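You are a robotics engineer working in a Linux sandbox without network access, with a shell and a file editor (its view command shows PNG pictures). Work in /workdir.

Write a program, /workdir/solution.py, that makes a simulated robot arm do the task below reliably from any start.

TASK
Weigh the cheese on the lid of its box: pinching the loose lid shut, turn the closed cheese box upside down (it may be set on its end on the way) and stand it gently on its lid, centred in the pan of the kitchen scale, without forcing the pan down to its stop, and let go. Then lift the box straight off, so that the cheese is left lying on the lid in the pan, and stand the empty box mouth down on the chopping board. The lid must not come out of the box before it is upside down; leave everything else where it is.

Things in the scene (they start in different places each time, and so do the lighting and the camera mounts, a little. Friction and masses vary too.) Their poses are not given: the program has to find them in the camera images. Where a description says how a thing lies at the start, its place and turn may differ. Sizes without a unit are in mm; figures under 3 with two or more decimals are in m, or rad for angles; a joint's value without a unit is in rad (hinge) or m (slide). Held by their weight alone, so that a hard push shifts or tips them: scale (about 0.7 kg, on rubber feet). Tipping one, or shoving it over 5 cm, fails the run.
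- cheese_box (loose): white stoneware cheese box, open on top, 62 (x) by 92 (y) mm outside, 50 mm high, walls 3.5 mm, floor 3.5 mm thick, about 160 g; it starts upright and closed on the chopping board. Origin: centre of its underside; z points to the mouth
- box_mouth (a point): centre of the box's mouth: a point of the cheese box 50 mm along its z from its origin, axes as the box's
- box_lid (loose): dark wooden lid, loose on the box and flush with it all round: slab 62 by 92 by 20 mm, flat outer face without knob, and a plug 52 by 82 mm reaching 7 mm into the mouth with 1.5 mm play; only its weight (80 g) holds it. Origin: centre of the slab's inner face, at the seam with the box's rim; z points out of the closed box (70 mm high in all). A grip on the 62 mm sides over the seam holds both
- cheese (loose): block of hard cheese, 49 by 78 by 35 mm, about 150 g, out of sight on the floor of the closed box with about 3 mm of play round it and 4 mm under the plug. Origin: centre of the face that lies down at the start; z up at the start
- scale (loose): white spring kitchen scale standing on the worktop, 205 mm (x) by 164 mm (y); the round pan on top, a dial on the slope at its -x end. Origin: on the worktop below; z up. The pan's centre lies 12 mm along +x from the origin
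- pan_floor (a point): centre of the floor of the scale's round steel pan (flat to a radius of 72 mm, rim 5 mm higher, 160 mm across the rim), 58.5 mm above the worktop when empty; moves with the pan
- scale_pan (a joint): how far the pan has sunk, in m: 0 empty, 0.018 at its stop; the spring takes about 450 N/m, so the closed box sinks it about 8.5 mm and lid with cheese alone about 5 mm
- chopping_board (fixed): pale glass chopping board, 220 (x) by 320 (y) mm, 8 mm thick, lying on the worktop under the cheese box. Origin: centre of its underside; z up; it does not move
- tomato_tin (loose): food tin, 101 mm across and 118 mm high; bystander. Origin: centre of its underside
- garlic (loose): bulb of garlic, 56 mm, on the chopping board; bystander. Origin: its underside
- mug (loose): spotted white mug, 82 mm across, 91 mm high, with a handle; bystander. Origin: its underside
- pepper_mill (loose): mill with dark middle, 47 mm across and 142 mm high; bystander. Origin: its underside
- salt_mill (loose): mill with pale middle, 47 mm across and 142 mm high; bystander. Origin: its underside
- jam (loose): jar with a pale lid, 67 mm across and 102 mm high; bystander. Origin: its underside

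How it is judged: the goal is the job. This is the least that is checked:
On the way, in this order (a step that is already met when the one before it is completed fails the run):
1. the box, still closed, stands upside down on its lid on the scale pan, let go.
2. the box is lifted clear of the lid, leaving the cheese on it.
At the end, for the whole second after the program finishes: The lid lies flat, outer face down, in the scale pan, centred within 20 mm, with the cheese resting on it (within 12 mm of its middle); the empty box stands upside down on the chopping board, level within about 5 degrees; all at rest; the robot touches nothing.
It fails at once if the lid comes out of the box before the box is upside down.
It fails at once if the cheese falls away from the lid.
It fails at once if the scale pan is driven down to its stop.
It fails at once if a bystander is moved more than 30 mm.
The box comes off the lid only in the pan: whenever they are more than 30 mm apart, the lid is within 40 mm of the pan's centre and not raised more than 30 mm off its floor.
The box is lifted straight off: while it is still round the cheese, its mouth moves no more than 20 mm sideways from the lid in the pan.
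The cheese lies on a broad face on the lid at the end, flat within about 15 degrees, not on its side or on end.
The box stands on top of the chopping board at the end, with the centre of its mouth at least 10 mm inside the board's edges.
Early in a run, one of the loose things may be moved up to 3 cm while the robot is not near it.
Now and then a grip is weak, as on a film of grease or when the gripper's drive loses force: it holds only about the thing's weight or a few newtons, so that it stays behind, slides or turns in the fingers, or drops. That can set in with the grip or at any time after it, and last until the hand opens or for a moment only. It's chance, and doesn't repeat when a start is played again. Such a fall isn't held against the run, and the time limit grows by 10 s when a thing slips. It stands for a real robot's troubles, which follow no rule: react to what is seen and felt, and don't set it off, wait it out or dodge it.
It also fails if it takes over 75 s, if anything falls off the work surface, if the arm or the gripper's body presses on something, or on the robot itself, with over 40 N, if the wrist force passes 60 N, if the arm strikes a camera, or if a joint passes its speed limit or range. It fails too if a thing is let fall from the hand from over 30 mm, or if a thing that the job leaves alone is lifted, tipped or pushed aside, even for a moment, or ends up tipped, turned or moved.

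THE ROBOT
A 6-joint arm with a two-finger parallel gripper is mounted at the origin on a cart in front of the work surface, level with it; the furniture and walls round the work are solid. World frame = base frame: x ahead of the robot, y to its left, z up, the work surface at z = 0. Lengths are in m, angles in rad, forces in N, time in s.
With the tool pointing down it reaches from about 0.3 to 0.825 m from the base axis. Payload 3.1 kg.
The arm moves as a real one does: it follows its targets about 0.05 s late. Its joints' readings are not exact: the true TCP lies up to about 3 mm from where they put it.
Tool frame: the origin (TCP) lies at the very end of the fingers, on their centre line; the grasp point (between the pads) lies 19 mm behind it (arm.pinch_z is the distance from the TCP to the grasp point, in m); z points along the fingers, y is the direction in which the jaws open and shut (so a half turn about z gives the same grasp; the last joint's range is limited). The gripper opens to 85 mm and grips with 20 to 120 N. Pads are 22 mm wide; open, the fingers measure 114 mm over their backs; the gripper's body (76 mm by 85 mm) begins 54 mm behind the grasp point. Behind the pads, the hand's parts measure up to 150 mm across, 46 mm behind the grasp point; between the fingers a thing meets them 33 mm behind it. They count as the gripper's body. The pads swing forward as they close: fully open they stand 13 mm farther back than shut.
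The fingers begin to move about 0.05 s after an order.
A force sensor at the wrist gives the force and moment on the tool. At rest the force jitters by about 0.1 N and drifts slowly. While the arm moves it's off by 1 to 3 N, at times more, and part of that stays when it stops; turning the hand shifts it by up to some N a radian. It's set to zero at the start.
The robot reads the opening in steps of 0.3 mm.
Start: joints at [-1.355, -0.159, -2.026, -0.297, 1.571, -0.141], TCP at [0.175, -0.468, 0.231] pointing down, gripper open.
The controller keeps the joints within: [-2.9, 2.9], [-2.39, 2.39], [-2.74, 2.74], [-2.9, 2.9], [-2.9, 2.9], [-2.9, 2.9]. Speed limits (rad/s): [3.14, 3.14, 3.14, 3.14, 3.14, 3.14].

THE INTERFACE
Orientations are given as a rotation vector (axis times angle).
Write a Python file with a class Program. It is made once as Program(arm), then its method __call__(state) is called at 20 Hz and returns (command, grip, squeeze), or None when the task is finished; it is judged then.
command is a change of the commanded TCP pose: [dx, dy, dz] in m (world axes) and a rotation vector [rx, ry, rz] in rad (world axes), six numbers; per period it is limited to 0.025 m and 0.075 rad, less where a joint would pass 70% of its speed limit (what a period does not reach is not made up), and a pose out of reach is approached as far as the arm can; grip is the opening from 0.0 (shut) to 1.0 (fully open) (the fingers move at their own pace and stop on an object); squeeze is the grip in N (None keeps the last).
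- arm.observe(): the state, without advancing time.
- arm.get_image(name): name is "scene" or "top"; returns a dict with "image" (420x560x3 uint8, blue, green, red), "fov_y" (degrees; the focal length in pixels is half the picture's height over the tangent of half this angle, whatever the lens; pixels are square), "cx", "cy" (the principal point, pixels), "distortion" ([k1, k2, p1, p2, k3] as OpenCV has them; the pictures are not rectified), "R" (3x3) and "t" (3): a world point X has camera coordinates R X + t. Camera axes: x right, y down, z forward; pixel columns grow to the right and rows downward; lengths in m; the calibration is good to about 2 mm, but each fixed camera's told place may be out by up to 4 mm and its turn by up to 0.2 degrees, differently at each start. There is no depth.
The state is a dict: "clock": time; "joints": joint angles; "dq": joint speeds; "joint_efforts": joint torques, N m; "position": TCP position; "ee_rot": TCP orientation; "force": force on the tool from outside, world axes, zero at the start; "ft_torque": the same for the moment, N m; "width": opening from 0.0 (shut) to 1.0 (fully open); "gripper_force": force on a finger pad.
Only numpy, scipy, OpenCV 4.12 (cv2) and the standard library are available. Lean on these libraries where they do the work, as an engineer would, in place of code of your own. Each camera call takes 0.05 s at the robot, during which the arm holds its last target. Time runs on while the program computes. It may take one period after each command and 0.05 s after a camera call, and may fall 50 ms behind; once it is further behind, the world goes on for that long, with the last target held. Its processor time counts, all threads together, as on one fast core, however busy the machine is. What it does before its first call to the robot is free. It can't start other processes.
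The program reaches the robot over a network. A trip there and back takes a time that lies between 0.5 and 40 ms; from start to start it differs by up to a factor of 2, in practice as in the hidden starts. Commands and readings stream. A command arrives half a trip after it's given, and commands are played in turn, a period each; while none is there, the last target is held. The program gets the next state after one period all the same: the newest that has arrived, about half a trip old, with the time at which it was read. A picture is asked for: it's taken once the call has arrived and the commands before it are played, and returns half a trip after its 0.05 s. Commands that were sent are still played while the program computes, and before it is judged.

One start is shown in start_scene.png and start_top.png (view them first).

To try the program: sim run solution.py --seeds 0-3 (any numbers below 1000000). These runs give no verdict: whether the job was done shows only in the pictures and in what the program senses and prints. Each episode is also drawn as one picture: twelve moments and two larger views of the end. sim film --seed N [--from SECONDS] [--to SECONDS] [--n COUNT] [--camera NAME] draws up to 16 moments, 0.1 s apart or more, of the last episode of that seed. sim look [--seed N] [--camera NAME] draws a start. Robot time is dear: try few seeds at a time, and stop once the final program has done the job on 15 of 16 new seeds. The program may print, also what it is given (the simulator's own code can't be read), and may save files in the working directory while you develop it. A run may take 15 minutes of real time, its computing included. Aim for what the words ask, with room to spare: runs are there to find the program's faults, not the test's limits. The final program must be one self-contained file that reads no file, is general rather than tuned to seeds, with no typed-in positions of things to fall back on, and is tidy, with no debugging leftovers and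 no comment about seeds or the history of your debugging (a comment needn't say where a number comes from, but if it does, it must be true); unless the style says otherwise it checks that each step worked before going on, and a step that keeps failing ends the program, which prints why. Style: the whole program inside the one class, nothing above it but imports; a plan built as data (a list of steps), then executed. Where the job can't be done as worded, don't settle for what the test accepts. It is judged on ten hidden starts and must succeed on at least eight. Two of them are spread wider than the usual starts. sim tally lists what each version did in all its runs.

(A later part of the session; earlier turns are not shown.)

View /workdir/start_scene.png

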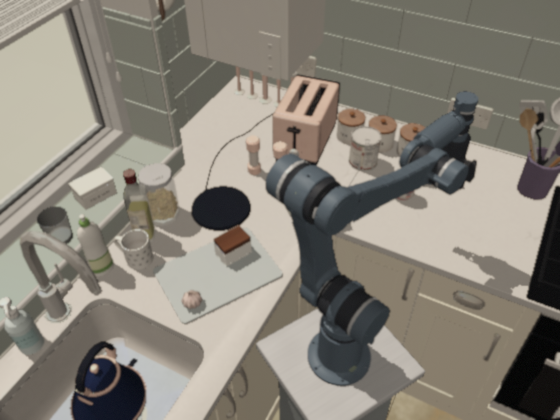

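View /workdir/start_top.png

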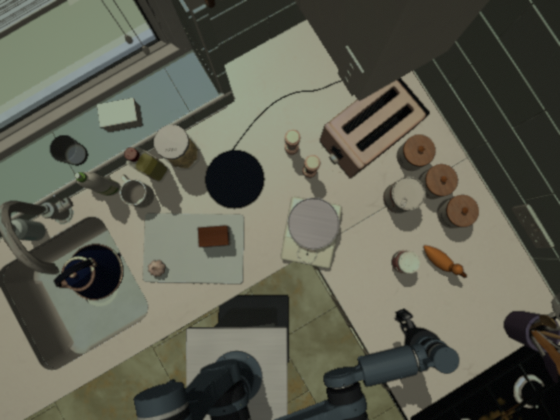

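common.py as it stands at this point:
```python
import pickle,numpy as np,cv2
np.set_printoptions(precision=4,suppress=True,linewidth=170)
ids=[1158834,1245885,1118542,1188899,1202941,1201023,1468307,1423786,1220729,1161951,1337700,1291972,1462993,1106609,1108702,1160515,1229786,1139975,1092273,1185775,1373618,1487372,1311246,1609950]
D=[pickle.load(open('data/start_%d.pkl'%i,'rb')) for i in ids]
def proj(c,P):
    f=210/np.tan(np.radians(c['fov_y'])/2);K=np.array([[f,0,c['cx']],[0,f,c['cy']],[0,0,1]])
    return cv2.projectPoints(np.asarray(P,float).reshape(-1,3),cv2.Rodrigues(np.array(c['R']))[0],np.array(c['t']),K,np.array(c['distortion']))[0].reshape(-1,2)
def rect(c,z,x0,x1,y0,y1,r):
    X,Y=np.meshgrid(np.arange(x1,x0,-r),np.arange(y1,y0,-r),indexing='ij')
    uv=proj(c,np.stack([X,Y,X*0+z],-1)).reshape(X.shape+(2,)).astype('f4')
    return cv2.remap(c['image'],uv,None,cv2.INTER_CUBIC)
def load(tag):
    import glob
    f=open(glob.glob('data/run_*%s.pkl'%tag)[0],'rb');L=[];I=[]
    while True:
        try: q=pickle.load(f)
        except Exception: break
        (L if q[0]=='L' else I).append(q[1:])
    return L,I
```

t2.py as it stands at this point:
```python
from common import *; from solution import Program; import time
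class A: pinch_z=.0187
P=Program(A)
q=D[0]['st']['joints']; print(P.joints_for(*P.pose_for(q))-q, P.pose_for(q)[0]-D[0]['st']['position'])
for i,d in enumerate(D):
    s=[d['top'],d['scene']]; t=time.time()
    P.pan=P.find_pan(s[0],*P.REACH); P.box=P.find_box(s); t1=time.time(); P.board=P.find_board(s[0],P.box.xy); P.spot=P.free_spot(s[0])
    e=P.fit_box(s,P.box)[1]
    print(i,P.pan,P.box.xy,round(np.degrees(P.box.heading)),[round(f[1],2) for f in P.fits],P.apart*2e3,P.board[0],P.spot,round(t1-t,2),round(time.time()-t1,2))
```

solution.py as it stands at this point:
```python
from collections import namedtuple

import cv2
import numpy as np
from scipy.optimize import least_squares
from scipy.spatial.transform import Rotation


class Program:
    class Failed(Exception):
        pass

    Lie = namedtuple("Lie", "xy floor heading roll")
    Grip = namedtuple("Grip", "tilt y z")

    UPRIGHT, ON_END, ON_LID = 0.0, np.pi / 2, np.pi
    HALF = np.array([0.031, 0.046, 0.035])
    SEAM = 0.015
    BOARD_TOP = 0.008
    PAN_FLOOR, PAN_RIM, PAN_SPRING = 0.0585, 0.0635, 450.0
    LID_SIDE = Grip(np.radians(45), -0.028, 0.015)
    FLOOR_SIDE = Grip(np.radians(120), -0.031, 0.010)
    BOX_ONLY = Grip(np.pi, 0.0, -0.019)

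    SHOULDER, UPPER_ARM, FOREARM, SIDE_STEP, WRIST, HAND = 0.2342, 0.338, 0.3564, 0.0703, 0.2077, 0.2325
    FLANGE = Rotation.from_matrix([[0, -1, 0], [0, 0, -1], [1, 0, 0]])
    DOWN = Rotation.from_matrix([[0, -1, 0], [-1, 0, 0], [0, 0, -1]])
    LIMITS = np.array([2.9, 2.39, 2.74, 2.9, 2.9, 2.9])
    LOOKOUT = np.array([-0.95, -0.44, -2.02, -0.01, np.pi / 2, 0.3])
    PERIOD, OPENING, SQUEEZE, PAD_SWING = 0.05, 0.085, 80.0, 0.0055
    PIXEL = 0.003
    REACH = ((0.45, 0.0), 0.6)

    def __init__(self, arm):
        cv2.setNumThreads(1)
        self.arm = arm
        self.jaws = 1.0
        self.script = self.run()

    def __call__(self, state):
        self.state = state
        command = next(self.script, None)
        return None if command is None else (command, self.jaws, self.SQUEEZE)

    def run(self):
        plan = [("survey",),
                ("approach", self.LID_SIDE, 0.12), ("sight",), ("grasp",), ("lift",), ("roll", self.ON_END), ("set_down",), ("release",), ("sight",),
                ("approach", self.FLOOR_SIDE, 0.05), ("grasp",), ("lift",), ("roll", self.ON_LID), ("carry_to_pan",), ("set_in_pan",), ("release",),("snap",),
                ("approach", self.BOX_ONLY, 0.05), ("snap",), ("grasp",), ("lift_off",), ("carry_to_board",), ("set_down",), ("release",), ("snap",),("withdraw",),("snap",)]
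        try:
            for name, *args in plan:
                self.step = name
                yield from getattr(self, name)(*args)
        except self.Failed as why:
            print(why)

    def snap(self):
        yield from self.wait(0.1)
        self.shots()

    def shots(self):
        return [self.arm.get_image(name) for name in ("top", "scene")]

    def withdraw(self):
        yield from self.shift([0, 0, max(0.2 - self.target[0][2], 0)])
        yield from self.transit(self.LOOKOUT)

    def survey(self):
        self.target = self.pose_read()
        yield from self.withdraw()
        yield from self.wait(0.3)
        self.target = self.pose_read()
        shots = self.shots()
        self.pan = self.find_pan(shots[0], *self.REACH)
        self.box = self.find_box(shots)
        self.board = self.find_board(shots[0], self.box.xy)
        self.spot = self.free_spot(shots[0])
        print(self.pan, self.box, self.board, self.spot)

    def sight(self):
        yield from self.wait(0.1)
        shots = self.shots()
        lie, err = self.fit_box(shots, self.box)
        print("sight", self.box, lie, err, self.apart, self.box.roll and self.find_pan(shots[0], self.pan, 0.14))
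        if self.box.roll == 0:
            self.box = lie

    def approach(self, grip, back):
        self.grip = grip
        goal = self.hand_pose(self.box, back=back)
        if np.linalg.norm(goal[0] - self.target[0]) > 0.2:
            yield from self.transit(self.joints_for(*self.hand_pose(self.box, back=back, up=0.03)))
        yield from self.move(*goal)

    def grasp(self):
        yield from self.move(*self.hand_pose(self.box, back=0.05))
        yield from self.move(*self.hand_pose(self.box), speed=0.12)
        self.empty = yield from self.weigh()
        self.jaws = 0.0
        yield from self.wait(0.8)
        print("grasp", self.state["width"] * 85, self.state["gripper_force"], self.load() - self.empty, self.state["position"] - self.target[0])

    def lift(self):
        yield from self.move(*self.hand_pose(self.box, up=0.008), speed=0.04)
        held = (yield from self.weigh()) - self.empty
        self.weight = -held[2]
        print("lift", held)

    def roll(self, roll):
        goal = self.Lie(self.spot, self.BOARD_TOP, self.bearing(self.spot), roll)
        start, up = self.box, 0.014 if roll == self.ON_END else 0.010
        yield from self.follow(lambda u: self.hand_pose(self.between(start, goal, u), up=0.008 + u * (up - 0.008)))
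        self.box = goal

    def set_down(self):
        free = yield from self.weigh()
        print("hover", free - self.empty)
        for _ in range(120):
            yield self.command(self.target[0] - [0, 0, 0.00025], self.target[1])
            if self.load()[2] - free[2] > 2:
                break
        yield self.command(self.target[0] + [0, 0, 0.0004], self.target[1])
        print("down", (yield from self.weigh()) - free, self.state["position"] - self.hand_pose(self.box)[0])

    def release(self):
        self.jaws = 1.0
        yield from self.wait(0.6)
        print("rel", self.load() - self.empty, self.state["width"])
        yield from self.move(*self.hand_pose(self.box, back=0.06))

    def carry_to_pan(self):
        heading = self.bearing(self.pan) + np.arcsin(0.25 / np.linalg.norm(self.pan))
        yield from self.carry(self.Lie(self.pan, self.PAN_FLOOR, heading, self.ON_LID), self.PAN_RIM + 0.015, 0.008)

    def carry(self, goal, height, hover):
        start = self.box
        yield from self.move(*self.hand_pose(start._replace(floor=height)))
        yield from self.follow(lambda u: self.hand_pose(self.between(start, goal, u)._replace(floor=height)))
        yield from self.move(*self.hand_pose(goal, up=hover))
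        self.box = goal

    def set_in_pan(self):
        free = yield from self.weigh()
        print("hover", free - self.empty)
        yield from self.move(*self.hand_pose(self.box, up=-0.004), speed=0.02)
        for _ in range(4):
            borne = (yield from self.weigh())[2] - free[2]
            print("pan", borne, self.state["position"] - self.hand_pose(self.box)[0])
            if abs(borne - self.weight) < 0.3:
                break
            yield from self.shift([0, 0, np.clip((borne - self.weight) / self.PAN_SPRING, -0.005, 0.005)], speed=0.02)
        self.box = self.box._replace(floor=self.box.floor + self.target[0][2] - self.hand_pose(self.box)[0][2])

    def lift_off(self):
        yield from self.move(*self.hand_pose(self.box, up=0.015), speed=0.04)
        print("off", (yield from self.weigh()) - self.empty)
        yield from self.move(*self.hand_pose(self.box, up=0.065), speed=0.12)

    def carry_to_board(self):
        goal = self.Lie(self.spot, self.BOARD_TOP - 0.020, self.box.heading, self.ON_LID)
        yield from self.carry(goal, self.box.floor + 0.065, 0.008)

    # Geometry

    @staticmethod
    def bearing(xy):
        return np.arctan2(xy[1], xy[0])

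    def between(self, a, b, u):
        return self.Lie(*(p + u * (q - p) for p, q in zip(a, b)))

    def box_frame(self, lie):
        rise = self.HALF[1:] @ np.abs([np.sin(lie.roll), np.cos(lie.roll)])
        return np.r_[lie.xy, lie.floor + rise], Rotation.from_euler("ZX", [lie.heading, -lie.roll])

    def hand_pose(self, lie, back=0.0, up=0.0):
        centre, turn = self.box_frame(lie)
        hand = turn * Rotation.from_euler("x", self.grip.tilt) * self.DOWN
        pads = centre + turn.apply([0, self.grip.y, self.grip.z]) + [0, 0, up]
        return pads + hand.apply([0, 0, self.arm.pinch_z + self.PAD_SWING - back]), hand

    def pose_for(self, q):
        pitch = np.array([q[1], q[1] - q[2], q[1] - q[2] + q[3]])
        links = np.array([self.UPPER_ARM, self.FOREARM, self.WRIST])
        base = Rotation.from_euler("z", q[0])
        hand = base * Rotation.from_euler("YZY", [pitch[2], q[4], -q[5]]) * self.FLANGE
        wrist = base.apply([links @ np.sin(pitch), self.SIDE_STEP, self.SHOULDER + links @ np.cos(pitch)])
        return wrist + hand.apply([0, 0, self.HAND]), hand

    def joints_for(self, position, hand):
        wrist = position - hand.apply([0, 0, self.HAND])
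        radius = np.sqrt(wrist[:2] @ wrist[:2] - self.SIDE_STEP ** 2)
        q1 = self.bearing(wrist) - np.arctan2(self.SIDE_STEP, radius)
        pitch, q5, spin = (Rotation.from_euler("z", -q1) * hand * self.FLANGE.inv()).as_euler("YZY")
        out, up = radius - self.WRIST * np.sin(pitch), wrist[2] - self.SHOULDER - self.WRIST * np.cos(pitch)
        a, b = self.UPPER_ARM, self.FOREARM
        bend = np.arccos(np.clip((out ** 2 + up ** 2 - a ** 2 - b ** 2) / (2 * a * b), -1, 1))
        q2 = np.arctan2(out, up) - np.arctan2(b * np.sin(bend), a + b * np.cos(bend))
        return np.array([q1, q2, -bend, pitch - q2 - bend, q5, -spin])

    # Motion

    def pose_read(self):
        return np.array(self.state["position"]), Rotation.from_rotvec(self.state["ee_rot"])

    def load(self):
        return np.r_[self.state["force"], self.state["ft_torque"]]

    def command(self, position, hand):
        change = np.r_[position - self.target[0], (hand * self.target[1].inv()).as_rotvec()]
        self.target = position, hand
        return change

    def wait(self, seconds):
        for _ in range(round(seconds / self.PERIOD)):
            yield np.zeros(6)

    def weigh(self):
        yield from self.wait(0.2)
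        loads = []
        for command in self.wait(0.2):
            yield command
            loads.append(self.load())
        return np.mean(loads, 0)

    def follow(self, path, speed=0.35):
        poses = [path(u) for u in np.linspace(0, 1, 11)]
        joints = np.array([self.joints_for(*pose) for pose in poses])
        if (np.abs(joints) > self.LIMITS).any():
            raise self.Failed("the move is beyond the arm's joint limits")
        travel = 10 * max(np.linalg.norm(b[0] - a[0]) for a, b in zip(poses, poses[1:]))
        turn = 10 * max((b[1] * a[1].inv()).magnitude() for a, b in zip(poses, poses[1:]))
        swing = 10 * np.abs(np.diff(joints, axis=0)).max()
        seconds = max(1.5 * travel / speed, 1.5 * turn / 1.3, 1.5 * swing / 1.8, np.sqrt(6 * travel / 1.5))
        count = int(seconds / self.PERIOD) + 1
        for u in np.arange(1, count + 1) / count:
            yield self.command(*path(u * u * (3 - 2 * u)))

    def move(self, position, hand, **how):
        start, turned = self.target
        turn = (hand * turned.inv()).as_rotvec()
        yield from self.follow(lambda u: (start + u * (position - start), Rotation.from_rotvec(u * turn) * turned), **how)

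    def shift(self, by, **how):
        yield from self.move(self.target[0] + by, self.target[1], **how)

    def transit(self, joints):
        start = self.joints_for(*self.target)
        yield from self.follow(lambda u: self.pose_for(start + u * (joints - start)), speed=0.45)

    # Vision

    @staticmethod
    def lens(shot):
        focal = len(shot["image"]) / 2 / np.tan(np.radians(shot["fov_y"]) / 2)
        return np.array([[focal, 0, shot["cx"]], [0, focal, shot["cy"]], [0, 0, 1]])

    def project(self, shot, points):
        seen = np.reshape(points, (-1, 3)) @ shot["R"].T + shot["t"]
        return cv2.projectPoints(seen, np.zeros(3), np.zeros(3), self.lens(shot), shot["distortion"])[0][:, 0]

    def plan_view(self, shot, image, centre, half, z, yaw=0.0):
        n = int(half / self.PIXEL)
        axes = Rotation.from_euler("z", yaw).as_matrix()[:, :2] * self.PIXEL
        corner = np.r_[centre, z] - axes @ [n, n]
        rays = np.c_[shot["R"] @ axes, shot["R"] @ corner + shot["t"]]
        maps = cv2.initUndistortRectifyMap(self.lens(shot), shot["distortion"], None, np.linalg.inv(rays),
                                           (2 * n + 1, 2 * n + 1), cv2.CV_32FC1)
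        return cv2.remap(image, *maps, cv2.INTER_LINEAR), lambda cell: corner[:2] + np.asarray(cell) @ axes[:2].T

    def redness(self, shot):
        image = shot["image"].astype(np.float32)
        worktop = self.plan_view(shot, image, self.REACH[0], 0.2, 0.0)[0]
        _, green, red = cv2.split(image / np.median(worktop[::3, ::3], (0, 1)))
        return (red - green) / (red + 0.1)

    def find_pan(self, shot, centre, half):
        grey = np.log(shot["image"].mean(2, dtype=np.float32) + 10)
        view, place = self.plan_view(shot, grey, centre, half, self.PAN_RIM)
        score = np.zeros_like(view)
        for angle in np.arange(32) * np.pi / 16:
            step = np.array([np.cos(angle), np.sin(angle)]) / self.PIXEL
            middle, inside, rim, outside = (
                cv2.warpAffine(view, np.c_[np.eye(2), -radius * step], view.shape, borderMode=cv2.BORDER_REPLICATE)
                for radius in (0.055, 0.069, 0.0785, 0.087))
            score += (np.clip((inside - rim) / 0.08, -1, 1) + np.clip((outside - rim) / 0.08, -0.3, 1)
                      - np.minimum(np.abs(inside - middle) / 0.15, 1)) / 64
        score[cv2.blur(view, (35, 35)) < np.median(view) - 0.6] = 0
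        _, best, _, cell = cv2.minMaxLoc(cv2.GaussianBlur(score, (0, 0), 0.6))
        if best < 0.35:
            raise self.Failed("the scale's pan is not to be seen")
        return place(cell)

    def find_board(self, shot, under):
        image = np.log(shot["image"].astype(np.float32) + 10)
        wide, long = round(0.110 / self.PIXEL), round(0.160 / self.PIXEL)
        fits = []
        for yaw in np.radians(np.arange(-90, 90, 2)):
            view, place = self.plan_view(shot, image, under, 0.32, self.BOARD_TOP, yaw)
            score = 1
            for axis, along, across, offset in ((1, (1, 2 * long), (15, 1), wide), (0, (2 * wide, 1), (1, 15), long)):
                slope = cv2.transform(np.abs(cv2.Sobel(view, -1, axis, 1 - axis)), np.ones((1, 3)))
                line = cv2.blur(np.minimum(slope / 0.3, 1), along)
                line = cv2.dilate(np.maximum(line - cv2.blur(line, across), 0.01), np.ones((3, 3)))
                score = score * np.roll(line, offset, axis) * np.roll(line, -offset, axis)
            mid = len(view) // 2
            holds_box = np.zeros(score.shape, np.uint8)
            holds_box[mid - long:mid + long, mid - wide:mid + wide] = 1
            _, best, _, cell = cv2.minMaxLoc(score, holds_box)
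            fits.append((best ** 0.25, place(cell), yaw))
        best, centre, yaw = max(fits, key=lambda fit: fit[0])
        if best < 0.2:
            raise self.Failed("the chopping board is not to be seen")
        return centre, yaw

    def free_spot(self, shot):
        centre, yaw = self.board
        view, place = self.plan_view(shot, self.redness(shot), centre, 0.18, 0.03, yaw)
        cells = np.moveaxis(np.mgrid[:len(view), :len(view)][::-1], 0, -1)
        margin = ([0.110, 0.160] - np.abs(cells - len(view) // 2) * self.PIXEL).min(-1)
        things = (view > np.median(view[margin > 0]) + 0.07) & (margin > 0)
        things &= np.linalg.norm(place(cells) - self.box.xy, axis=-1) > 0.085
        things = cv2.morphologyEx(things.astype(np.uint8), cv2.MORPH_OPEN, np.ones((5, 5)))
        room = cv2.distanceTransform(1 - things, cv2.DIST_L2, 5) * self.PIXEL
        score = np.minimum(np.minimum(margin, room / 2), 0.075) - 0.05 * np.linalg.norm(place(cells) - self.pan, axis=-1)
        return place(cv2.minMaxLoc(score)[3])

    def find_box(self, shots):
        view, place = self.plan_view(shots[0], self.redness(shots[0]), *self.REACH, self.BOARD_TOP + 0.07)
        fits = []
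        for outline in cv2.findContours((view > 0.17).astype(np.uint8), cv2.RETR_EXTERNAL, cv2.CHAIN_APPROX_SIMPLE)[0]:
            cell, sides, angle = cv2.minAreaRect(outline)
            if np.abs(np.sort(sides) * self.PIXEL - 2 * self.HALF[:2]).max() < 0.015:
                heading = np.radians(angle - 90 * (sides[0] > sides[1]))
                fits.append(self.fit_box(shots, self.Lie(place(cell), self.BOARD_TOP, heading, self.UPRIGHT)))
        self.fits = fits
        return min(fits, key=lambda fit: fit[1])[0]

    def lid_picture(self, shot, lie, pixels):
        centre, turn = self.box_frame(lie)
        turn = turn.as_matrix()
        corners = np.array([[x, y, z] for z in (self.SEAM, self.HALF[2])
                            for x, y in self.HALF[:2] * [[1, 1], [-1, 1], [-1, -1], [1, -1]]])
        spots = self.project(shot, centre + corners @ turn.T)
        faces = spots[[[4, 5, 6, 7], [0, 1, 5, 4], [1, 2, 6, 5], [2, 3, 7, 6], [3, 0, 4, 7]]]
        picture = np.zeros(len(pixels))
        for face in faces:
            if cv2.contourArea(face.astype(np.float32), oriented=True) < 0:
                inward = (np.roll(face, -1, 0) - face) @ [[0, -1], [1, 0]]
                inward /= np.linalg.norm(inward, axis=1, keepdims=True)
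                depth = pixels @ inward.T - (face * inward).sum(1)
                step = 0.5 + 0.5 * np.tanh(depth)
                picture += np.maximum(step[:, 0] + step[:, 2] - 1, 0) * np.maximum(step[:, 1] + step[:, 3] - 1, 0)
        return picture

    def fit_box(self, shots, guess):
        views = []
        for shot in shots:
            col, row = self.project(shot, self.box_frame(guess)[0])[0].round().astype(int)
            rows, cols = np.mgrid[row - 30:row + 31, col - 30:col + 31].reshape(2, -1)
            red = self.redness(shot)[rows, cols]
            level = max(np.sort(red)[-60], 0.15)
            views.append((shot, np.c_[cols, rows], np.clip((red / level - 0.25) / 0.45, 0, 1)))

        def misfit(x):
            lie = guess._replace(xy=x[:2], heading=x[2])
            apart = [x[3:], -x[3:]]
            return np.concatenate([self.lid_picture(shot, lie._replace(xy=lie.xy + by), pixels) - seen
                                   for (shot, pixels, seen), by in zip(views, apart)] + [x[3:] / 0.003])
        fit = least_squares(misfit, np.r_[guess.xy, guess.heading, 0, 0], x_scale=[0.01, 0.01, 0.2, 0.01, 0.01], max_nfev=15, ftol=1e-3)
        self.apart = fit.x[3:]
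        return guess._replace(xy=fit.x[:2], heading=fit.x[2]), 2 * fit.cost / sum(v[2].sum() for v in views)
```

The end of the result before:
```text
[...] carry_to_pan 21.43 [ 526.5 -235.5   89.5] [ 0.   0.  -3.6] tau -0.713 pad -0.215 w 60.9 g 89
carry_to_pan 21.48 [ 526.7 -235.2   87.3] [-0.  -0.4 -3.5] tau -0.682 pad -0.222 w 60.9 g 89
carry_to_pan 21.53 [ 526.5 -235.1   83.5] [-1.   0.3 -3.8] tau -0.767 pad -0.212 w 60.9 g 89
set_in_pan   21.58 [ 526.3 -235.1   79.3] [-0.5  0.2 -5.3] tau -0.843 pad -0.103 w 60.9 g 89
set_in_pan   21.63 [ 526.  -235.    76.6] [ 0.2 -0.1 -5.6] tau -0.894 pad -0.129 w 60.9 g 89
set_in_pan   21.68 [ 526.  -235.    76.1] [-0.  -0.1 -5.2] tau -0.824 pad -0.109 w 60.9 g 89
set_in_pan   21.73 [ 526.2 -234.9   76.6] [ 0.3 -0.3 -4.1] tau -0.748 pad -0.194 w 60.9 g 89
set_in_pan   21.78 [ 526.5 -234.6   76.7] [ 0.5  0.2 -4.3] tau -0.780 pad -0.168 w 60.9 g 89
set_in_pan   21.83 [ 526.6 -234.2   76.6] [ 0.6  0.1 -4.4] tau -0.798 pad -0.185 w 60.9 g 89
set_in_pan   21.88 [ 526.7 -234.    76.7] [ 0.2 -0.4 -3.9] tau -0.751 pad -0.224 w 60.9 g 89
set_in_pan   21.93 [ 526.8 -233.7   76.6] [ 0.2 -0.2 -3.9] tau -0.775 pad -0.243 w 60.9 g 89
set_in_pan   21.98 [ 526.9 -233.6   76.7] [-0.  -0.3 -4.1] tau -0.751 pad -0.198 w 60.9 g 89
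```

```bash
cd /workdir; cat > edit1.py <<'EOF'
s=open('solution.py').read()
geo=s[s.index("    # Geometry"):s.index("    # Motion")]
vis=s[s.index("    # Vision"):s.index("    def find_box")]
head='''from collections import deque, namedtuple

import cv2
import numpy as np
from scipy.optimize import least_squares
from scipy.spatial.transform import Rotation


class Program:
    class Failed(Exception):
        pass

    class Hopeless(Exception):
        pass

    Lie = namedtuple("Lie", "xy floor heading roll")
    Grip = namedtuple("Grip", "tilt y z squeeze spin", defaults=[0.0])

    UPRIGHT, ON_END, ON_LID = 0.0, np.pi / 2, np.pi
    HALF = np.array([0.031, 0.046, 0.035])
    SEAM, SLAB = 0.015, 0.020
    BOARD_HALF, BOARD_TOP = np.array([0.110, 0.160]), 0.008
    PAN_FLOOR, PAN_RIM, PAN_LOADED = 0.0585, 0.0635, 0.050
    FULL_WEIGHT, EMPTY_WEIGHT = 3.8, 1.6
    LID_SIDE = Grip(np.radians(45), -0.028, 0.015, 80.0)
    FLOOR_SIDE = Grip(np.radians(115), -0.031, 0.0155, 80.0)
    FLOOR_SIDE_STEEP = Grip(np.radians(120), -0.031, 0.013, 80.0)
    FROM_ABOVE = {UPRIGHT: Grip(0.0, 0.0, 0.013, 60.0), ON_END: Grip(np.pi / 2, -0.024, 0.013, 60.0)}
    BOX_ONLY = Grip(np.pi, 0.0, -0.015, 25.0)

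    SHOULDER, UPPER_ARM, FOREARM, SIDE_STEP, WRIST, HAND = 0.2342, 0.338, 0.3564, 0.0703, 0.2077, 0.2325
    FLANGE = Rotation.from_matrix([[0, -1, 0], [0, 0, -1], [1, 0, 0]])
    DOWN = Rotation.from_matrix([[0, -1, 0], [-1, 0, 0], [0, 0, -1]])
    LIMITS = np.array([2.9, 2.39, 2.74, 2.9, 2.9, 2.9])
    LOOKOUT = np.array([-0.95, -0.44, -2.02, -0.01, np.pi / 2, 0.3])
    PERIOD, OPENING, PAD_SWING = 0.05, 0.085, 0.0055
    SENSOR_TO_PADS, HAND_MOMENT = 0.178, 0.68
    PIXEL = 0.003
    REACH = ((0.45, 0.0), 0.6)
    ATTEMPTS = 5

    def __init__(self, arm):
        cv2.setNumThreads(1)
        self.arm = arm
        self.jaws, self.squeeze = 1.0, 40.0
        self.grip = self.box = self.target = self.step = None
        self.weight = 0.0
        self.uncovered = False
        self.loads, self.tare = deque(maxlen=4), np.zeros(6)
        self.camera_shift = {"top": np.zeros(3), "scene": np.zeros(3)}
        self.script = self.run()

    def __call__(self, state):
        self.state = state
        if self.target is None:
            self.target = self.pose_read()
        self.loads.append(self.load())
        command = next(self.script, None)
        return None if command is None else (command, self.jaws, self.squeeze)

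    # Plan

    def run(self):
        opening = [("withdraw",), ("survey",)]
        for _ in range(self.ATTEMPTS):
            try:
                yield from self.execute(opening)
                yield from self.execute(self.make_plan())
                print("Done.")
                return
            except self.Failed as why:
                print(f"{self.state['clock']:.1f} s, {self.step}: {why}")
                if self.box is not None:
                    opening = [("put_down",), ("release",), ("withdraw",), ("locate",)]
            except self.Hopeless as why:
                print(f"Giving up at {self.step}: {why}")
                return
        print(f"Giving up at {self.step}: {self.ATTEMPTS} attempts have failed")

    def execute(self, plan):
        for self.step, *arguments in plan:
            yield from getattr(self, self.step)(*arguments)

    def make_plan(self):
        box, plan = self.box, []
        askew = box.heading - self.bearing(box.xy)
        pick_up = [("grasp",), ("lift",)]
        let_go = [("set_down",), ("release",)]
        if box.roll != self.ON_LID and abs(askew) > np.pi / 4:
            grip = self.FROM_ABOVE[box.roll]._replace(spin=np.pi * (askew < 0))
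            plan += [("approach", grip, 0.10), *pick_up, ("turn", box.roll), *let_go]
        if box.roll == self.UPRIGHT:
            plan += [("approach", self.LID_SIDE, 0.12), ("sight",), *pick_up, ("turn", self.ON_END), *let_go,
                     ("check_on_end",)]
        if box.roll != self.ON_LID:
            plan += [("approach", self.FLOOR_SIDE, 0.05), *pick_up, ("turn", self.ON_LID)]
        elif np.linalg.norm(box.xy - self.pan) > 0.016:
            plan += [("approach", self.FLOOR_SIDE_STEEP, 0.08), *pick_up]
        if plan:
            plan += [("carry_to_pan",), ("set_in_pan",), ("release",)]
        return plan + [("approach", self.BOX_ONLY, 0.055), ("grasp",), ("lift_off",), ("carry_to_board",), *let_go,
                       ("withdraw",), ("check_cheese",)]

    # Steps

    def withdraw(self):
        yield from self.shift([0, 0, max(0.18 - self.target[0][2], 0)])
        yield from self.transit(self.LOOKOUT)
        yield from self.wait(0.4)
        self.target = self.pose_read()

    def survey(self):
        yield from self.wait(0.1)
        shots = self.shots()
        self.pan = self.find_pan(shots[0], *self.REACH)
        box = self.find_box(shots, [self.UPRIGHT], [self.BOARD_TOP])
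        self.board = self.find_board(shots[0], box.xy)
        self.box, _, apart = self.fit_box(shots, box)
        self.spot = self.free_spot(shots[0])
        self.camera_shift["top"][:2] += 0.3 * apart
        self.camera_shift["scene"][:2] -= 0.7 * apart
        print("survey", self.pan, self.box, apart, self.spot)

    def locate(self):
        yield from self.wait(0.1)
        if self.uncovered:
            raise self.Hopeless("the empty box was lost")
        shots = self.shots()
        self.pan = self.find_pan(shots[0], self.pan, 0.15)
        self.box = self.find_box(shots, [self.UPRIGHT, self.ON_END, self.ON_LID], [0.0, self.BOARD_TOP, self.PAN_LOADED])
        print("locate", self.box)

    def approach(self, grip, back):
        self.grip = grip
        goal = self.hand_pose(self.box, back=back)
        if np.linalg.norm(goal[0] - self.target[0]) > 0.2 or (goal[1] * self.target[1].inv()).magnitude() > 1.5:
            yield from self.transit(self.joints_for(*self.hand_pose(self.box, back=back, up=0.04)))
        yield from self.move(*goal)

    def sight(self):
        yield from self.wait(0.15)
        shots = self.shots()
        lie = self.find_box(shots, [self.UPRIGHT], [self.box.floor])
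        print("sight", lie.xy - self.box.xy, lie.heading - self.box.heading)
        self.box = lie
        self.spot = self.free_spot(shots[0])

    def grasp(self):
        in_pan = self.box.floor > self.BOARD_TOP
        yield from self.move(*self.hand_pose(self.box, back=0.05))
        yield from self.zero()
        yield from self.move(*self.hand_pose(self.box), speed=0.05 if in_pan else 0.08, limit=2.5 if in_pan else 4.0)
        yield from self.zero()
        self.jaws, self.squeeze = 0.0, self.grip.squeeze
        yield from self.wait(0.5)
        print("grasp", self.state["width"] * 85, self.state["gripper_force"], self.extra(), self.state["position"] - self.target[0])
        if not self.holding():
            raise self.Failed("the fingers did not close on the box's sides")

    def lift(self):
        in_pan = self.box.floor > self.BOARD_TOP
        yield from self.move(*self.hand_pose(self.box, up=0.016 if in_pan else 0.008), speed=0.04, limit=30)
        yield from self.weigh(self.FULL_WEIGHT)

    def turn(self, roll):
        start = self.box
        goal = self.Lie(self.spot, self.BOARD_TOP, self.bearing(self.spot), roll)
        last = 0.008 if roll == start.roll else 0.014 if roll == self.ON_END else 0.028
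        if start.floor > self.BOARD_TOP:
            yield from self.carry(start._replace(xy=self.spot, floor=self.BOARD_TOP), self.PAN_RIM + 0.018, 0.008)
            start = self.box
        yield from self.guide(lambda u: (self.between(start, goal, u), 0.008 + u ** 3 * (last - 0.008)))

    def set_down(self):
        yield from self.rest()
        print("hover", self.extra())
        if not (yield from self.lower(2.0, 0.006, self.hand_pose(self.box, up=-0.012)[0][2])):
            raise self.Failed("the box did not meet the board")
        self.early = self.state["position"][2] - self.hand_pose(self.box)[0][2]
        print("down", self.extra(), self.early)

    def release(self):
        self.jaws, self.weight = 1.0, 0.0
        yield from self.wait(0.5)
        yield from self.shift(self.target[1].apply([0, 0, -0.065]), speed=0.2, limit=30)
        yield from self.zero()

    def check_on_end(self):
        top = self.shots()[:1]
        lie, misfit, _ = self.fit_box(top, self.box)
        along = Rotation.from_euler("z", self.box.heading).apply([0, 1, 0])[:2]
        print("on end", lie.xy - self.box.xy, lie.heading - self.box.heading, misfit, "cam says", (lie.xy - self.box.xy) @ along + self.early)
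        if misfit > 0.45 or np.linalg.norm(lie.xy - self.box.xy) > 0.015:
            raise self.Failed("the box is not standing on its end where it was put")
        self.box = self.box._replace(xy=self.box.xy + 0.5 * along * ((lie.xy - self.box.xy) @ along + self.early))
        self.pan = self.find_pan(top[0], self.pan, 0.15)
        yield from ()

    def carry_to_pan(self):
        heading = self.bearing(self.pan) + np.arcsin(0.25 / np.linalg.norm(self.pan))
        yield from self.carry(self.Lie(self.pan, self.PAN_LOADED, heading, self.ON_LID), self.PAN_RIM + 0.018, 0.022)

    def set_in_pan(self):
        yield from self.rest()
        print("hover", self.extra())
        level = self.hand_pose(self.box)[0][2]
        if not (yield from self.lower(0.75 * self.weight, 0.015, level - 0.008)):
            raise self.Failed("the pan did not take the box's weight")
        print("pan", self.extra(), self.state["position"][2] - level)
        if self.state["position"][2] > level + 0.012:
            raise self.Failed("the box has turned in the fingers")

    def lift_off(self):
        yield from self.move(*self.hand_pose(self.box, up=0.016), speed=0.04)
        yield from self.weigh(self.EMPTY_WEIGHT)
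        yield from self.move(*self.hand_pose(self.box, up=0.075), speed=0.12)
        self.uncovered = True

    def carry_to_board(self):
        goal = self.Lie(self.spot, self.BOARD_TOP - self.SLAB, self.box.heading, self.ON_LID)
        yield from self.carry(goal, self.box.floor + 0.075, 0.035)
        yield from self.lower(2.0, 0.025, self.hand_pose(goal, up=0.007)[0][2])

    def check_cheese(self):
        yield from self.wait(0.1)
        self.shots()

    def put_down(self):
        if self.jaws == 1.0 or not self.holding():
            return
        self.weight = 0.0
        raise self.Hopeless("todo")

    # Handling the box

    def holding(self):
        return abs(self.state["width"] * self.OPENING - 2 * self.HALF[0]) < 0.005

    def weigh(self, nominal):
        yield from self.rest()
        weight = -self.extra()[2]
        print("weigh", self.extra())
        if not 0.65 * nominal < weight < 1.5 * nominal or not self.holding():
            raise self.Failed(f"{weight:.1f} N came up with the hand instead of about {nominal} N")
        lever = self.pull(1.0)[3:]
        self.weight = (0.003 * weight + lever @ self.extra()[3:]) / (0.003 + lever @ lever)
        print("weight", self.weight)
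        self.loads.clear()

    def guide(self, path, **how):
        def hand(u):
            lie, up = path(u)
            return self.hand_pose(lie, up=up)

        def note(u):
            self.box = path(u)[0]
        yield from self.follow(hand, note=note, **how)

    def carry(self, goal, height, hover):
        start = self.box
        first = self.target[0][2] - self.hand_pose(start._replace(floor=0.0))[0][2]
        last = goal.floor + hover
        begin = 0.25 if height - first > 0.01 else 0.0
        end = 0.75 if height - last > 0.02 else 0.95

        def path(u):
            lie = self.between(start, goal, self.ease(np.interp(u, [begin, end], [0, 1])))
            z = first + (height - first) * self.ease(min(u / 0.45, 1)) + (last - height) * self.ease(max(u - 0.65, 0) / 0.35)
            return lie, z - lie.floor
        yield from self.guide(path, speed=0.5)

    def lower(self, force, speed, lowest):
        free = self.extra()[2]
        while self.target[0][2] > lowest:
            yield self.command(self.target[0] - [0, 0, speed * self.PERIOD], self.target[1])
            if self.extra(2)[2] - free > force or self.extra(1)[2] - free > force + 1.0:
                yield from self.wait(0.2)
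                return True
        return False

'''
motion='''    # Motion and touch

    def pose_read(self):
        return np.array(self.state["position"]), Rotation.from_rotvec(self.state["ee_rot"])

    def pull(self, weight):
        hand = self.pose_read()[1]
        box = hand * self.hand_on_box().inv()
        lever = hand.apply([0, 0, self.SENSOR_TO_PADS]) + box.apply([0, -self.grip.y, -0.004 - self.grip.z])
        return weight * np.r_[0, 0, -1, np.cross(lever, [0, 0, -1])]

    def load(self):
        own = np.cross(self.pose_read()[1].apply([0, 0, self.HAND_MOMENT]), [0, 0, -1])
        load = np.r_[self.state["force"], self.state["ft_torque"] - own]
        return load - self.pull(self.weight) if self.weight else load

    def extra(self, count=4):
        return np.mean(list(self.loads)[-count:], 0) - self.tare

    def command(self, position, hand):
        change = np.r_[position - self.target[0], (hand * self.target[1].inv()).as_rotvec()]
        self.target = position, hand
        return change

    def wait(self, seconds):
        for _ in range(round(seconds / self.PERIOD)):
            yield np.zeros(6)

    def rest(self):
        yield from self.wait(0.4)

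    def zero(self):
        yield from self.rest()
        self.tare = self.tare + self.extra()

    @staticmethod
    def ease(u):
        return u * u * (3 - 2 * u)

    def duration(self, path, speed):
        poses = [path(u) for u in np.linspace(0, 1, 11)]
        joints = np.array([self.joints_for(*pose) for pose in poses])
        if (np.abs(joints) > self.LIMITS).any():
            raise self.Hopeless("the move is beyond the arm's joint limits")
        travel = 10 * max(np.linalg.norm(b[0] - a[0]) for a, b in zip(poses, poses[1:]))
        turn = 10 * max((b[1] * a[1].inv()).magnitude() for a, b in zip(poses, poses[1:]))
        swing = 10 * np.abs(np.diff(joints, axis=0)).max()
        return max(1.5 * travel / speed, 1.5 * turn / 1.3, 1.5 * swing / 1.8, np.sqrt(4 * travel))

    def follow(self, path, speed=0.35, limit=10.0, note=None):
        seconds, done = self.duration(path, speed), 0.0
        while done < 1:
            count = int(seconds * np.sqrt(1 - done) / self.PERIOD) + 1
            for done in 1 - (1 - done) * self.ease(np.linspace(1, 0, count + 1)[1:]):
                if note:
                    note(done)
                yield self.command(*path(done))
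                if self.upset(limit):
                    print("alarm", self.step, self.state["clock"], self.extra())
                    yield from self.rest()
                    if self.upset(limit):
                        raise self.Failed("the box has slipped" if self.weight else "the hand has met something")
                    break

    def upset(self, limit):
        extra = self.extra(3)
        if self.weight and (not self.holding() or np.linalg.norm(extra[3:]) > 0.35):
            return True
        return np.linalg.norm(extra[:3]) > limit

    def move(self, position, hand, **how):
        start, turned = self.target
        turn = (hand * turned.inv()).as_rotvec()
        yield from self.follow(lambda u: (start + u * (position - start), Rotation.from_rotvec(u * turn) * turned), **how)

    def shift(self, by, **how):
        yield from self.move(self.target[0] + by, self.target[1], **how)

    def transit(self, joints):
        start = self.joints_for(*self.target)
        yield from self.follow(lambda u: self.pose_for(start + u * (joints - start)), speed=0.5)

'''
geo=geo.replace('''    def hand_pose(''','''    def hand_on_box(self):
        return Rotation.from_euler("XZ", [self.grip.tilt, self.grip.spin]) * self.DOWN

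    def hand_pose(''').replace('turn * Rotation.from_euler("x", self.grip.tilt) * self.DOWN','turn * self.hand_on_box()')
vis=vis.replace('''    @staticmethod
    def lens''','''    def shots(self):
        shots = [dict(self.arm.get_image(name)) for name in self.camera_shift]
        for shot, shift in zip(shots, self.camera_shift.values()):
            shot["t"] = shot["t"] + shot["R"] @ shift
            shot["red"] = self.redness(shot)
        return shots

    @staticmethod
    def lens''').replace('self.plan_view(shot, self.redness(shot)','self.plan_view(shot, shot["red"]')
tail='''    def floor_at(self, xy):
        if np.linalg.norm(xy - self.pan) < 0.08:
            return self.PAN_LOADED
        centre, yaw = self.board
        on_board = np.abs(Rotation.from_euler("z", -yaw).apply(np.r_[xy - centre, 0])[:2]) < self.BOARD_HALF
        return self.BOARD_TOP if on_board.all() else 0.0

    def find_box(self, shots, rolls, floors):
        guesses = []
        centre, half = self.REACH if self.box is None else (self.box.xy, 0.2)
        for roll in rolls:
            shot = shots[roll == self.ON_LID]
            for floor in floors:
                middle, turn = self.box_frame(self.Lie((0, 0), floor, 0, roll))
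                lid = turn.apply([0, 0, self.SEAM + self.SLAB / 2])
                view, place = self.plan_view(shot, shot["red"], centre, half, middle[2] + lid[2])
                _, _, sizes, cells = cv2.connectedComponentsWithStats((view > (0.1 if roll else 0.17)).astype(np.uint8))
                for xy in place(cells[(sizes[:, 4] > 50) & (sizes[:, 4] < 1100)]):
                    if len(floors) > 1 and self.floor_at(xy) != floor:
                        continue
                    span = np.pi if roll == self.ON_END else np.pi / 2
                    lies = [self.Lie(xy - lid[1] * np.array([-np.sin(heading), np.cos(heading)]), floor, heading, roll)
                            for heading in self.bearing(xy) + np.arange(-span, span, np.pi / 6)]
                    guesses += [(self.misfit(shots, lie), lie) for lie in lies]
        fits = []
        for roll in rolls:
            for _, lie in sorted((g for g in guesses if g[1].roll == roll), key=lambda g: g[0])[:2]:
                fits.append(self.fit_box(shots, lie))
        self.fits = fits
        lie, misfit, _ = min(fits, key=lambda fit: fit[1], default=(None, np.inf, None))
        if misfit > 0.45:
            raise self.Failed("the closed box is not to be seen")
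        span = np.pi if lie.roll == self.ON_END else np.pi / 2
        askew = (lie.heading - self.bearing(lie.xy) + span) % (2 * span) - span
        return lie._replace(heading=self.bearing(lie.xy) + askew)

    def corners(self, shot, lie, low, high):
        centre, turn = self.box_frame(lie)
        outline = self.HALF[:2] * [[1, 1], [-1, 1], [-1, -1], [1, -1]]
        return self.project(shot, centre + turn.apply([[x, y, z] for z in (low, high) for x, y in outline]))

    def lid_picture(self, shot, lie, pixels):
        corners = self.corners(shot, lie, self.SEAM, self.HALF[2])
        picture = np.zeros(len(pixels))
        for face in corners[[[4, 5, 6, 7], [0, 1, 5, 4], [1, 2, 6, 5], [2, 3, 7, 6], [3, 0, 4, 7]]]:
            if cv2.contourArea(face.astype(np.float32), oriented=True) < 0:
                inward = (face[[1, 2, 3, 0]] - face) @ [[0, -1], [1, 0]]
                inward /= np.linalg.norm(inward, axis=1, keepdims=True)
                step = 0.5 + 0.5 * np.tanh(pixels @ inward.T - (face * inward).sum(1))
                picture += np.maximum(step[:, :2] + step[:, 2:] - 1, 0).prod(1)
        return picture

    def lid_seen(self, shot, lie, border):
        mask = np.zeros(shot["red"].shape, np.uint8)
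        for low, width in ((self.SEAM, 2 * border), (-self.HALF[2], 1)):
            hull = cv2.convexHull(self.corners(shot, lie, low, self.HALF[2]).round().astype(np.int32))
            cv2.polylines(cv2.fillConvexPoly(mask, hull, 1), [hull], True, 1, width)
        pixels = cv2.findNonZero(mask)
        pixels = np.zeros((1, 2), int) if pixels is None else pixels[:, 0]
        red = shot["red"][pixels[:, 1], pixels[:, 0]]
        level = max(np.quantile(red, 0.95), 0.13)
        return pixels, np.clip((red / level - 0.3) / 0.4, 0, 1)

    def misfit(self, shots, lie):
        wrong = total = 0
        for shot in shots:
            pixels, seen = self.lid_seen(shot, lie, 4)
            drawn = self.lid_picture(shot, lie, pixels)
            wrong += ((drawn - seen) ** 2).sum()
            total += (drawn ** 2 + seen ** 2).sum()
        return wrong / max(total, 1)

    def fit_box(self, shots, guess):
        views = [(shot, *self.lid_seen(shot, guess, 8)) for shot in shots]
        slack = 0.004 if guess.roll == self.UPRIGHT else 0.0005

        def errors(x):
            apart = slack * x[3:]
            return np.concatenate([x[3:]] + [
                self.lid_picture(shot, guess._replace(xy=x[:2] + share * apart, heading=x[2]), pixels) - seen
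                for (shot, pixels, seen), share in zip(views, (0.3, -0.7))])
        x = least_squares(errors, np.r_[guess.xy, guess.heading, 0, 0], x_scale=[0.01, 0.01, 0.2, 1, 1],
                          max_nfev=12, ftol=3e-3).x
        lie = guess._replace(xy=x[:2], heading=x[2])
        return lie, self.misfit(shots, lie), slack * x[3:]
'''
open('solution.py','w').write(head+geo+motion+vis+tail)
EOF
cp solution.py v1.py; python3 edit1.py
cat > t2.py <<'E'
from common import *; from solution import Program; import time
class A:
    pinch_z=.0187
    def get_image(s,n): return s.d[n]
for i,d in enumerate(D):
    a=A(); a.d=d; P=Program(a); t=time.time()
    list(P.survey()); print(i,[round(f[1],2) for f in P.fits],round(time.time()-t,2))
    if i%4==0:
        t=time.time(); list(P.locate()); print([(round(f[0].roll,1),round(f[1],2)) for f in P.fits],round(time.time()-t,2))
L,I=load('_1')
a=A(); a.d=D[0]; P=Program(a); list(P.survey())
for k in (6,10):
    a.d={'top':I[k][3],'scene':I[k+1][3]}; P.box=P.Lie(*I[k][4]); print(P.box)
    try: list(P.locate())
    except Exception as e: print(e)
    print([(round(f[0].roll,1),round(f[1],2)) for f in P.fits])
E
python3 t2.py
```

```text
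survey [ 0.525 -0.222] Lie(xy=array([0.4842, 0.0676]), floor=0.008, heading=np.float64(0.06969395484219787), roll=0.0) [0.0049 0.0009] [0.4482 0.0251]
0 [np.float64(0.05), np.float64(0.05)] 0.32
locate Lie(xy=array([0.4842, 0.0677]), floor=0.008, heading=np.float64(0.0666960674945645), roll=0.0)
[(0.0, np.float64(0.04)), (0.0, np.float64(0.04)), (1.6, np.float64(0.27)), (1.6, np.float64(0.26)), (3.1, np.float64(0.64)), (3.1, np.float64(0.66))] 0.21
survey [ 0.495 -0.294] Lie(xy=array([0.4603, 0.0685]), floor=0.008, heading=np.float64(-0.0015624842400288608), roll=0.0) [-0.0065  0.0014] [0.4457 0.0615]
1 [np.float64(0.06), np.float64(0.06)] 0.32
survey [ 0.492 -0.195] Lie(xy=array([0.4601, 0.0584]), floor=0.008, heading=np.float64(-0.36738122726728756), roll=0.0) [ 0.0021 -0.0052] [0.4339 0.0272]
2 [np.float64(0.05), np.float64(0.12)] 0.28
survey [ 0.501 -0.21 ] Lie(xy=array([0.4307, 0.0314]), floor=0.008, heading=np.float64(-0.23871259494872707), roll=0.0) [-0.0043 -0.0038] [0.4277 0.0224]
3 [np.float64(0.06), np.float64(0.06)] 0.28
survey [ 0.57  -0.225] Lie(xy=array([0.4939, 0.0428]), floor=0.008, heading=np.float64(-0.24895735184266657), roll=0.0) [-0.007  -0.0004] [0.451  0.0307]
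4 [np.float64(0.05), np.float64(0.05)] 0.3
locate Lie(xy=array([0.494 , 0.0427]), floor=0.008, heading=np.float64(-0.24915427119648814), roll=0.0)
[(0.0, np.float64(0.04)), (0.0, np.float64(0.04)), (1.6, np.float64(0.26)), (1.6, np.float64(0.22)), (3.1, np.float64(0.64)), (3.1, np.float64(0.64))] 0.22
survey [ 0.495 -0.354] Lie(xy=array([0.4544, 0.0513]), floor=0.008, heading=np.float64(-0.3675111832461212), roll=0.0) [-0.0081 -0.0014] [0.4543 0.0483]
5 [np.float64(0.06), np.float64(0.06)] 0.28
survey [ 0.549 -0.228] Lie(xy=array([0.4908, 0.0458]), floor=0.008, heading=np.float64(-0.1539992749351742), roll=0.0) [-0.0092 -0.0014] [0.445  0.0234]
6 [np.float64(0.06), np.float64(0.06)] 0.28
survey [ 0.57  -0.216] Lie(xy=array([0.4415, 0.099 ]), floor=0.008, heading=np.float64(0.17687289920156019), roll=0.0) [ 0.0006 -0.0006] [0.425  0.0575]
7 [np.float64(0.06), np.float64(0.06)] 0.27
survey [ 0.525 -0.261] Lie(xy=array([0.483, 0.062]), floor=0.008, heading=np.float64(-0.06402511241556842), roll=0.0) [-0.0122  0.0016] [0.444  0.0606]
8 [np.float64(0.09), np.float64(0.09)] 0.31
locate Lie(xy=array([0.4832, 0.0619]), floor=0.008, heading=np.float64(-0.05942249442775446), roll=0.0)
[(0.0, np.float64(0.04)), (0.0, np.float64(0.04)), (1.6, np.float64(0.29)), (1.6, np.float64(0.23)), (3.1, np.float64(0.62)), (3.1, np.float64(0.64))] 0.22
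survey [ 0.528 -0.264] Lie(xy=array([0.4971, 0.0781]), floor=0.008, heading=np.float64(0.34710874883978915), roll=0.0) [ 0.0023 -0.0014] [0.4628 0.0289]
9 [np.float64(0.03), np.float64(0.03)] 0.27
survey [ 0.513 -0.201] Lie(xy=array([0.4801, 0.0073]), floor=0.008, heading=np.float64(0.1779676180110974), roll=0.0) [-0.0051  0.0009] [0.4572 0.024 ]
10 [np.float64(0.05), np.float64(0.05)] 0.27
survey [ 0.447 -0.24 ] Lie(xy=array([0.4265, 0.0319]), floor=0.008, heading=np.float64(0.0841027343607877), roll=0.0) [-0.001  -0.0008] [0.4258 0.0529]
11 [np.float64(0.05), np.float64(0.05)] 0.33
survey [ 0.519 -0.204] Lie(xy=array([0.4449, 0.044 ]), floor=0.008, heading=np.float64(-0.3659477718757134), roll=0.0) [-0.0045  0.0046] [0.4332 0.0535]
12 [np.float64(0.06), np.float64(0.06)] 0.3
locate Lie(xy=array([0.4448, 0.0441]), floor=0.008, heading=np.float64(-0.3652187030505598), roll=0.0)
[(0.0, np.float64(0.05)), (0.0, np.float64(0.05)), (1.6, np.float64(0.28)), (1.6, np.float64(0.31)), (3.1, np.float64(0.68)), (3.1, np.float64(0.68))] 0.21
survey [ 0.549 -0.201] Lie(xy=array([0.4684, 0.0506]), floor=0.008, heading=np.float64(0.158735870819843), roll=0.0) [-0.0025  0.0022] [0.4558 0.0587]
13 [np.float64(0.03), np.float64(0.03)] 0.29
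survey [ 0.453 -0.228] Lie(xy=array([0.4317, 0.0227]), floor=0.008, heading=np.float64(-0.2573044593915205), roll=0.0) [-0.0051  0.0004] [0.4213 0.0445]
14 [np.float64(0.05), np.float64(0.05)] 0.33
survey [ 0.531 -0.255] Lie(xy=array([0.461 , 0.0373]), floor=0.008, heading=np.float64(-0.19576084731488483), roll=0.0) [-0.0022  0.0023] [0.4349 0.0511]
15 [np.float64(0.03), np.float64(0.03)] 0.29
survey [ 0.513 -0.27 ] Lie(xy=array([0.4705, 0.0058]), floor=0.008, heading=np.float64(0.21785463388021448), roll=0.0) [-0.006  -0.0063] [0.4442 0.0278]
16 [np.float64(0.06), np.float64(0.06)] 0.3
locate Lie(xy=array([0.4704, 0.0058]), floor=0.008, heading=np.float64(0.21740777472051317), roll=0.0)
[(0.0, np.float64(0.03)), (0.0, np.float64(0.03)), (1.6, np.float64(0.24)), (1.6, np.float64(0.22)), (3.1, np.float64(0.68)), (3.1, np.float64(0.67))] 0.19
survey [ 0.534 -0.225] Lie(xy=array([0.4617, 0.028 ]), floor=0.008, heading=np.float64(0.0501559194135407), roll=0.0) [-0.0088 -0.0027] [0.4527 0.0251]
17 [np.float64(0.06), np.float64(0.06)] 0.29
survey [ 0.543 -0.246] Lie(xy=array([0.4814, 0.0597]), floor=0.008, heading=np.float64(-0.03224627268440181), roll=0.0) [-0.0021  0.0043] [0.4355 0.0479]
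18 [np.float64(0.04), np.float64(0.04)] 0.32
survey [ 0.489 -0.252] Lie(xy=array([0.4484, 0.089 ]), floor=0.008, heading=np.float64(-0.05680310188831104), roll=0.0) [0.0021 0.0022] [0.4372 0.0595]
19 [np.float64(0.05), np.float64(0.05)] 0.31
survey [ 0.507 -0.201] Lie(xy=array([0.4595, 0.016 ]), floor=0.008, heading=np.float64(0.0011296958777317076), roll=0.0) [-0.0057  0.0008] [0.4598 0.025 ]
20 [np.float64(0.06), np.float64(0.06)] 0.29
locate Lie(xy=array([0.4594, 0.016 ]), floor=0.008, heading=np.float64(0.0001100356153979215), roll=0.0)
[(0.0, np.float64(0.05)), (0.0, np.float64(0.05)), (1.6, np.float64(0.28)), (1.6, np.float64(0.26)), (3.1, np.float64(0.65)), (3.1, np.float64(0.67))] 0.2
survey [ 0.456 -0.303] Lie(xy=array([0.4746, 0.1004]), floor=0.008, heading=np.float64(-0.33672856934515555), roll=0.0) [-0.0068  0.0046] [0.4381 0.0518]
21 [np.float64(0.05), np.float64(0.05)] 0.31
survey [ 0.537 -0.255] Lie(xy=array([0.4571, 0.0766]), floor=0.008, heading=np.float64(0.25912057259029503), roll=0.0) [ 0.0019 -0.0014] [0.4408 0.0281]
22 [np.float64(0.06), np.float64(0.06)] 0.31
survey [ 0.477 -0.222] Lie(xy=array([0.4797, 0.0785]), floor=0.008, heading=np.float64(-0.2837754088638717), roll=0.0) [-0.0009 -0.0012] [0.4496 0.0355]
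23 [np.float64(0.04), np.float64(0.04)] 0.28
survey [ 0.525 -0.222] Lie(xy=array([0.4842, 0.0676]), floor=0.008, heading=np.float64(0.06969395484219787), roll=0.0) [0.0049 0.0009] [0.4482 0.0251]
Lie(xy=array([0.4472, 0.0247]), floor=0.008, heading=np.float64(0.05528178934458549), roll=1.5707963267948966)
locate Lie(xy=array([0.4438, 0.024 ]), floor=0.008, heading=np.float64(-0.10384742176879722), roll=1.5707963267948966)
[(0.0, np.float64(0.57)), (0.0, np.float64(0.58)), (1.6, np.float64(0.25)), (1.6, np.float64(0.17)), (3.1, np.float64(0.81)), (3.1, np.float64(0.82))]
Lie(xy=array([ 0.528, -0.24 ]), floor=np.float64(0.05494114221725495), heading=np.float64(0.01902278104002314), roll=3.141592653589793)
locate Lie(xy=array([ 0.6842, -0.3738]), floor=0.0, heading=np.float64(-2.035502101783277), roll=0.0)
[(0.0, np.float64(0.26)), (0.0, np.float64(0.25)), (1.6, np.float64(0.27)), (1.6, np.float64(0.27)), (3.1, np.float64(0.84)), (3.1, np.float64(0.83))]
```

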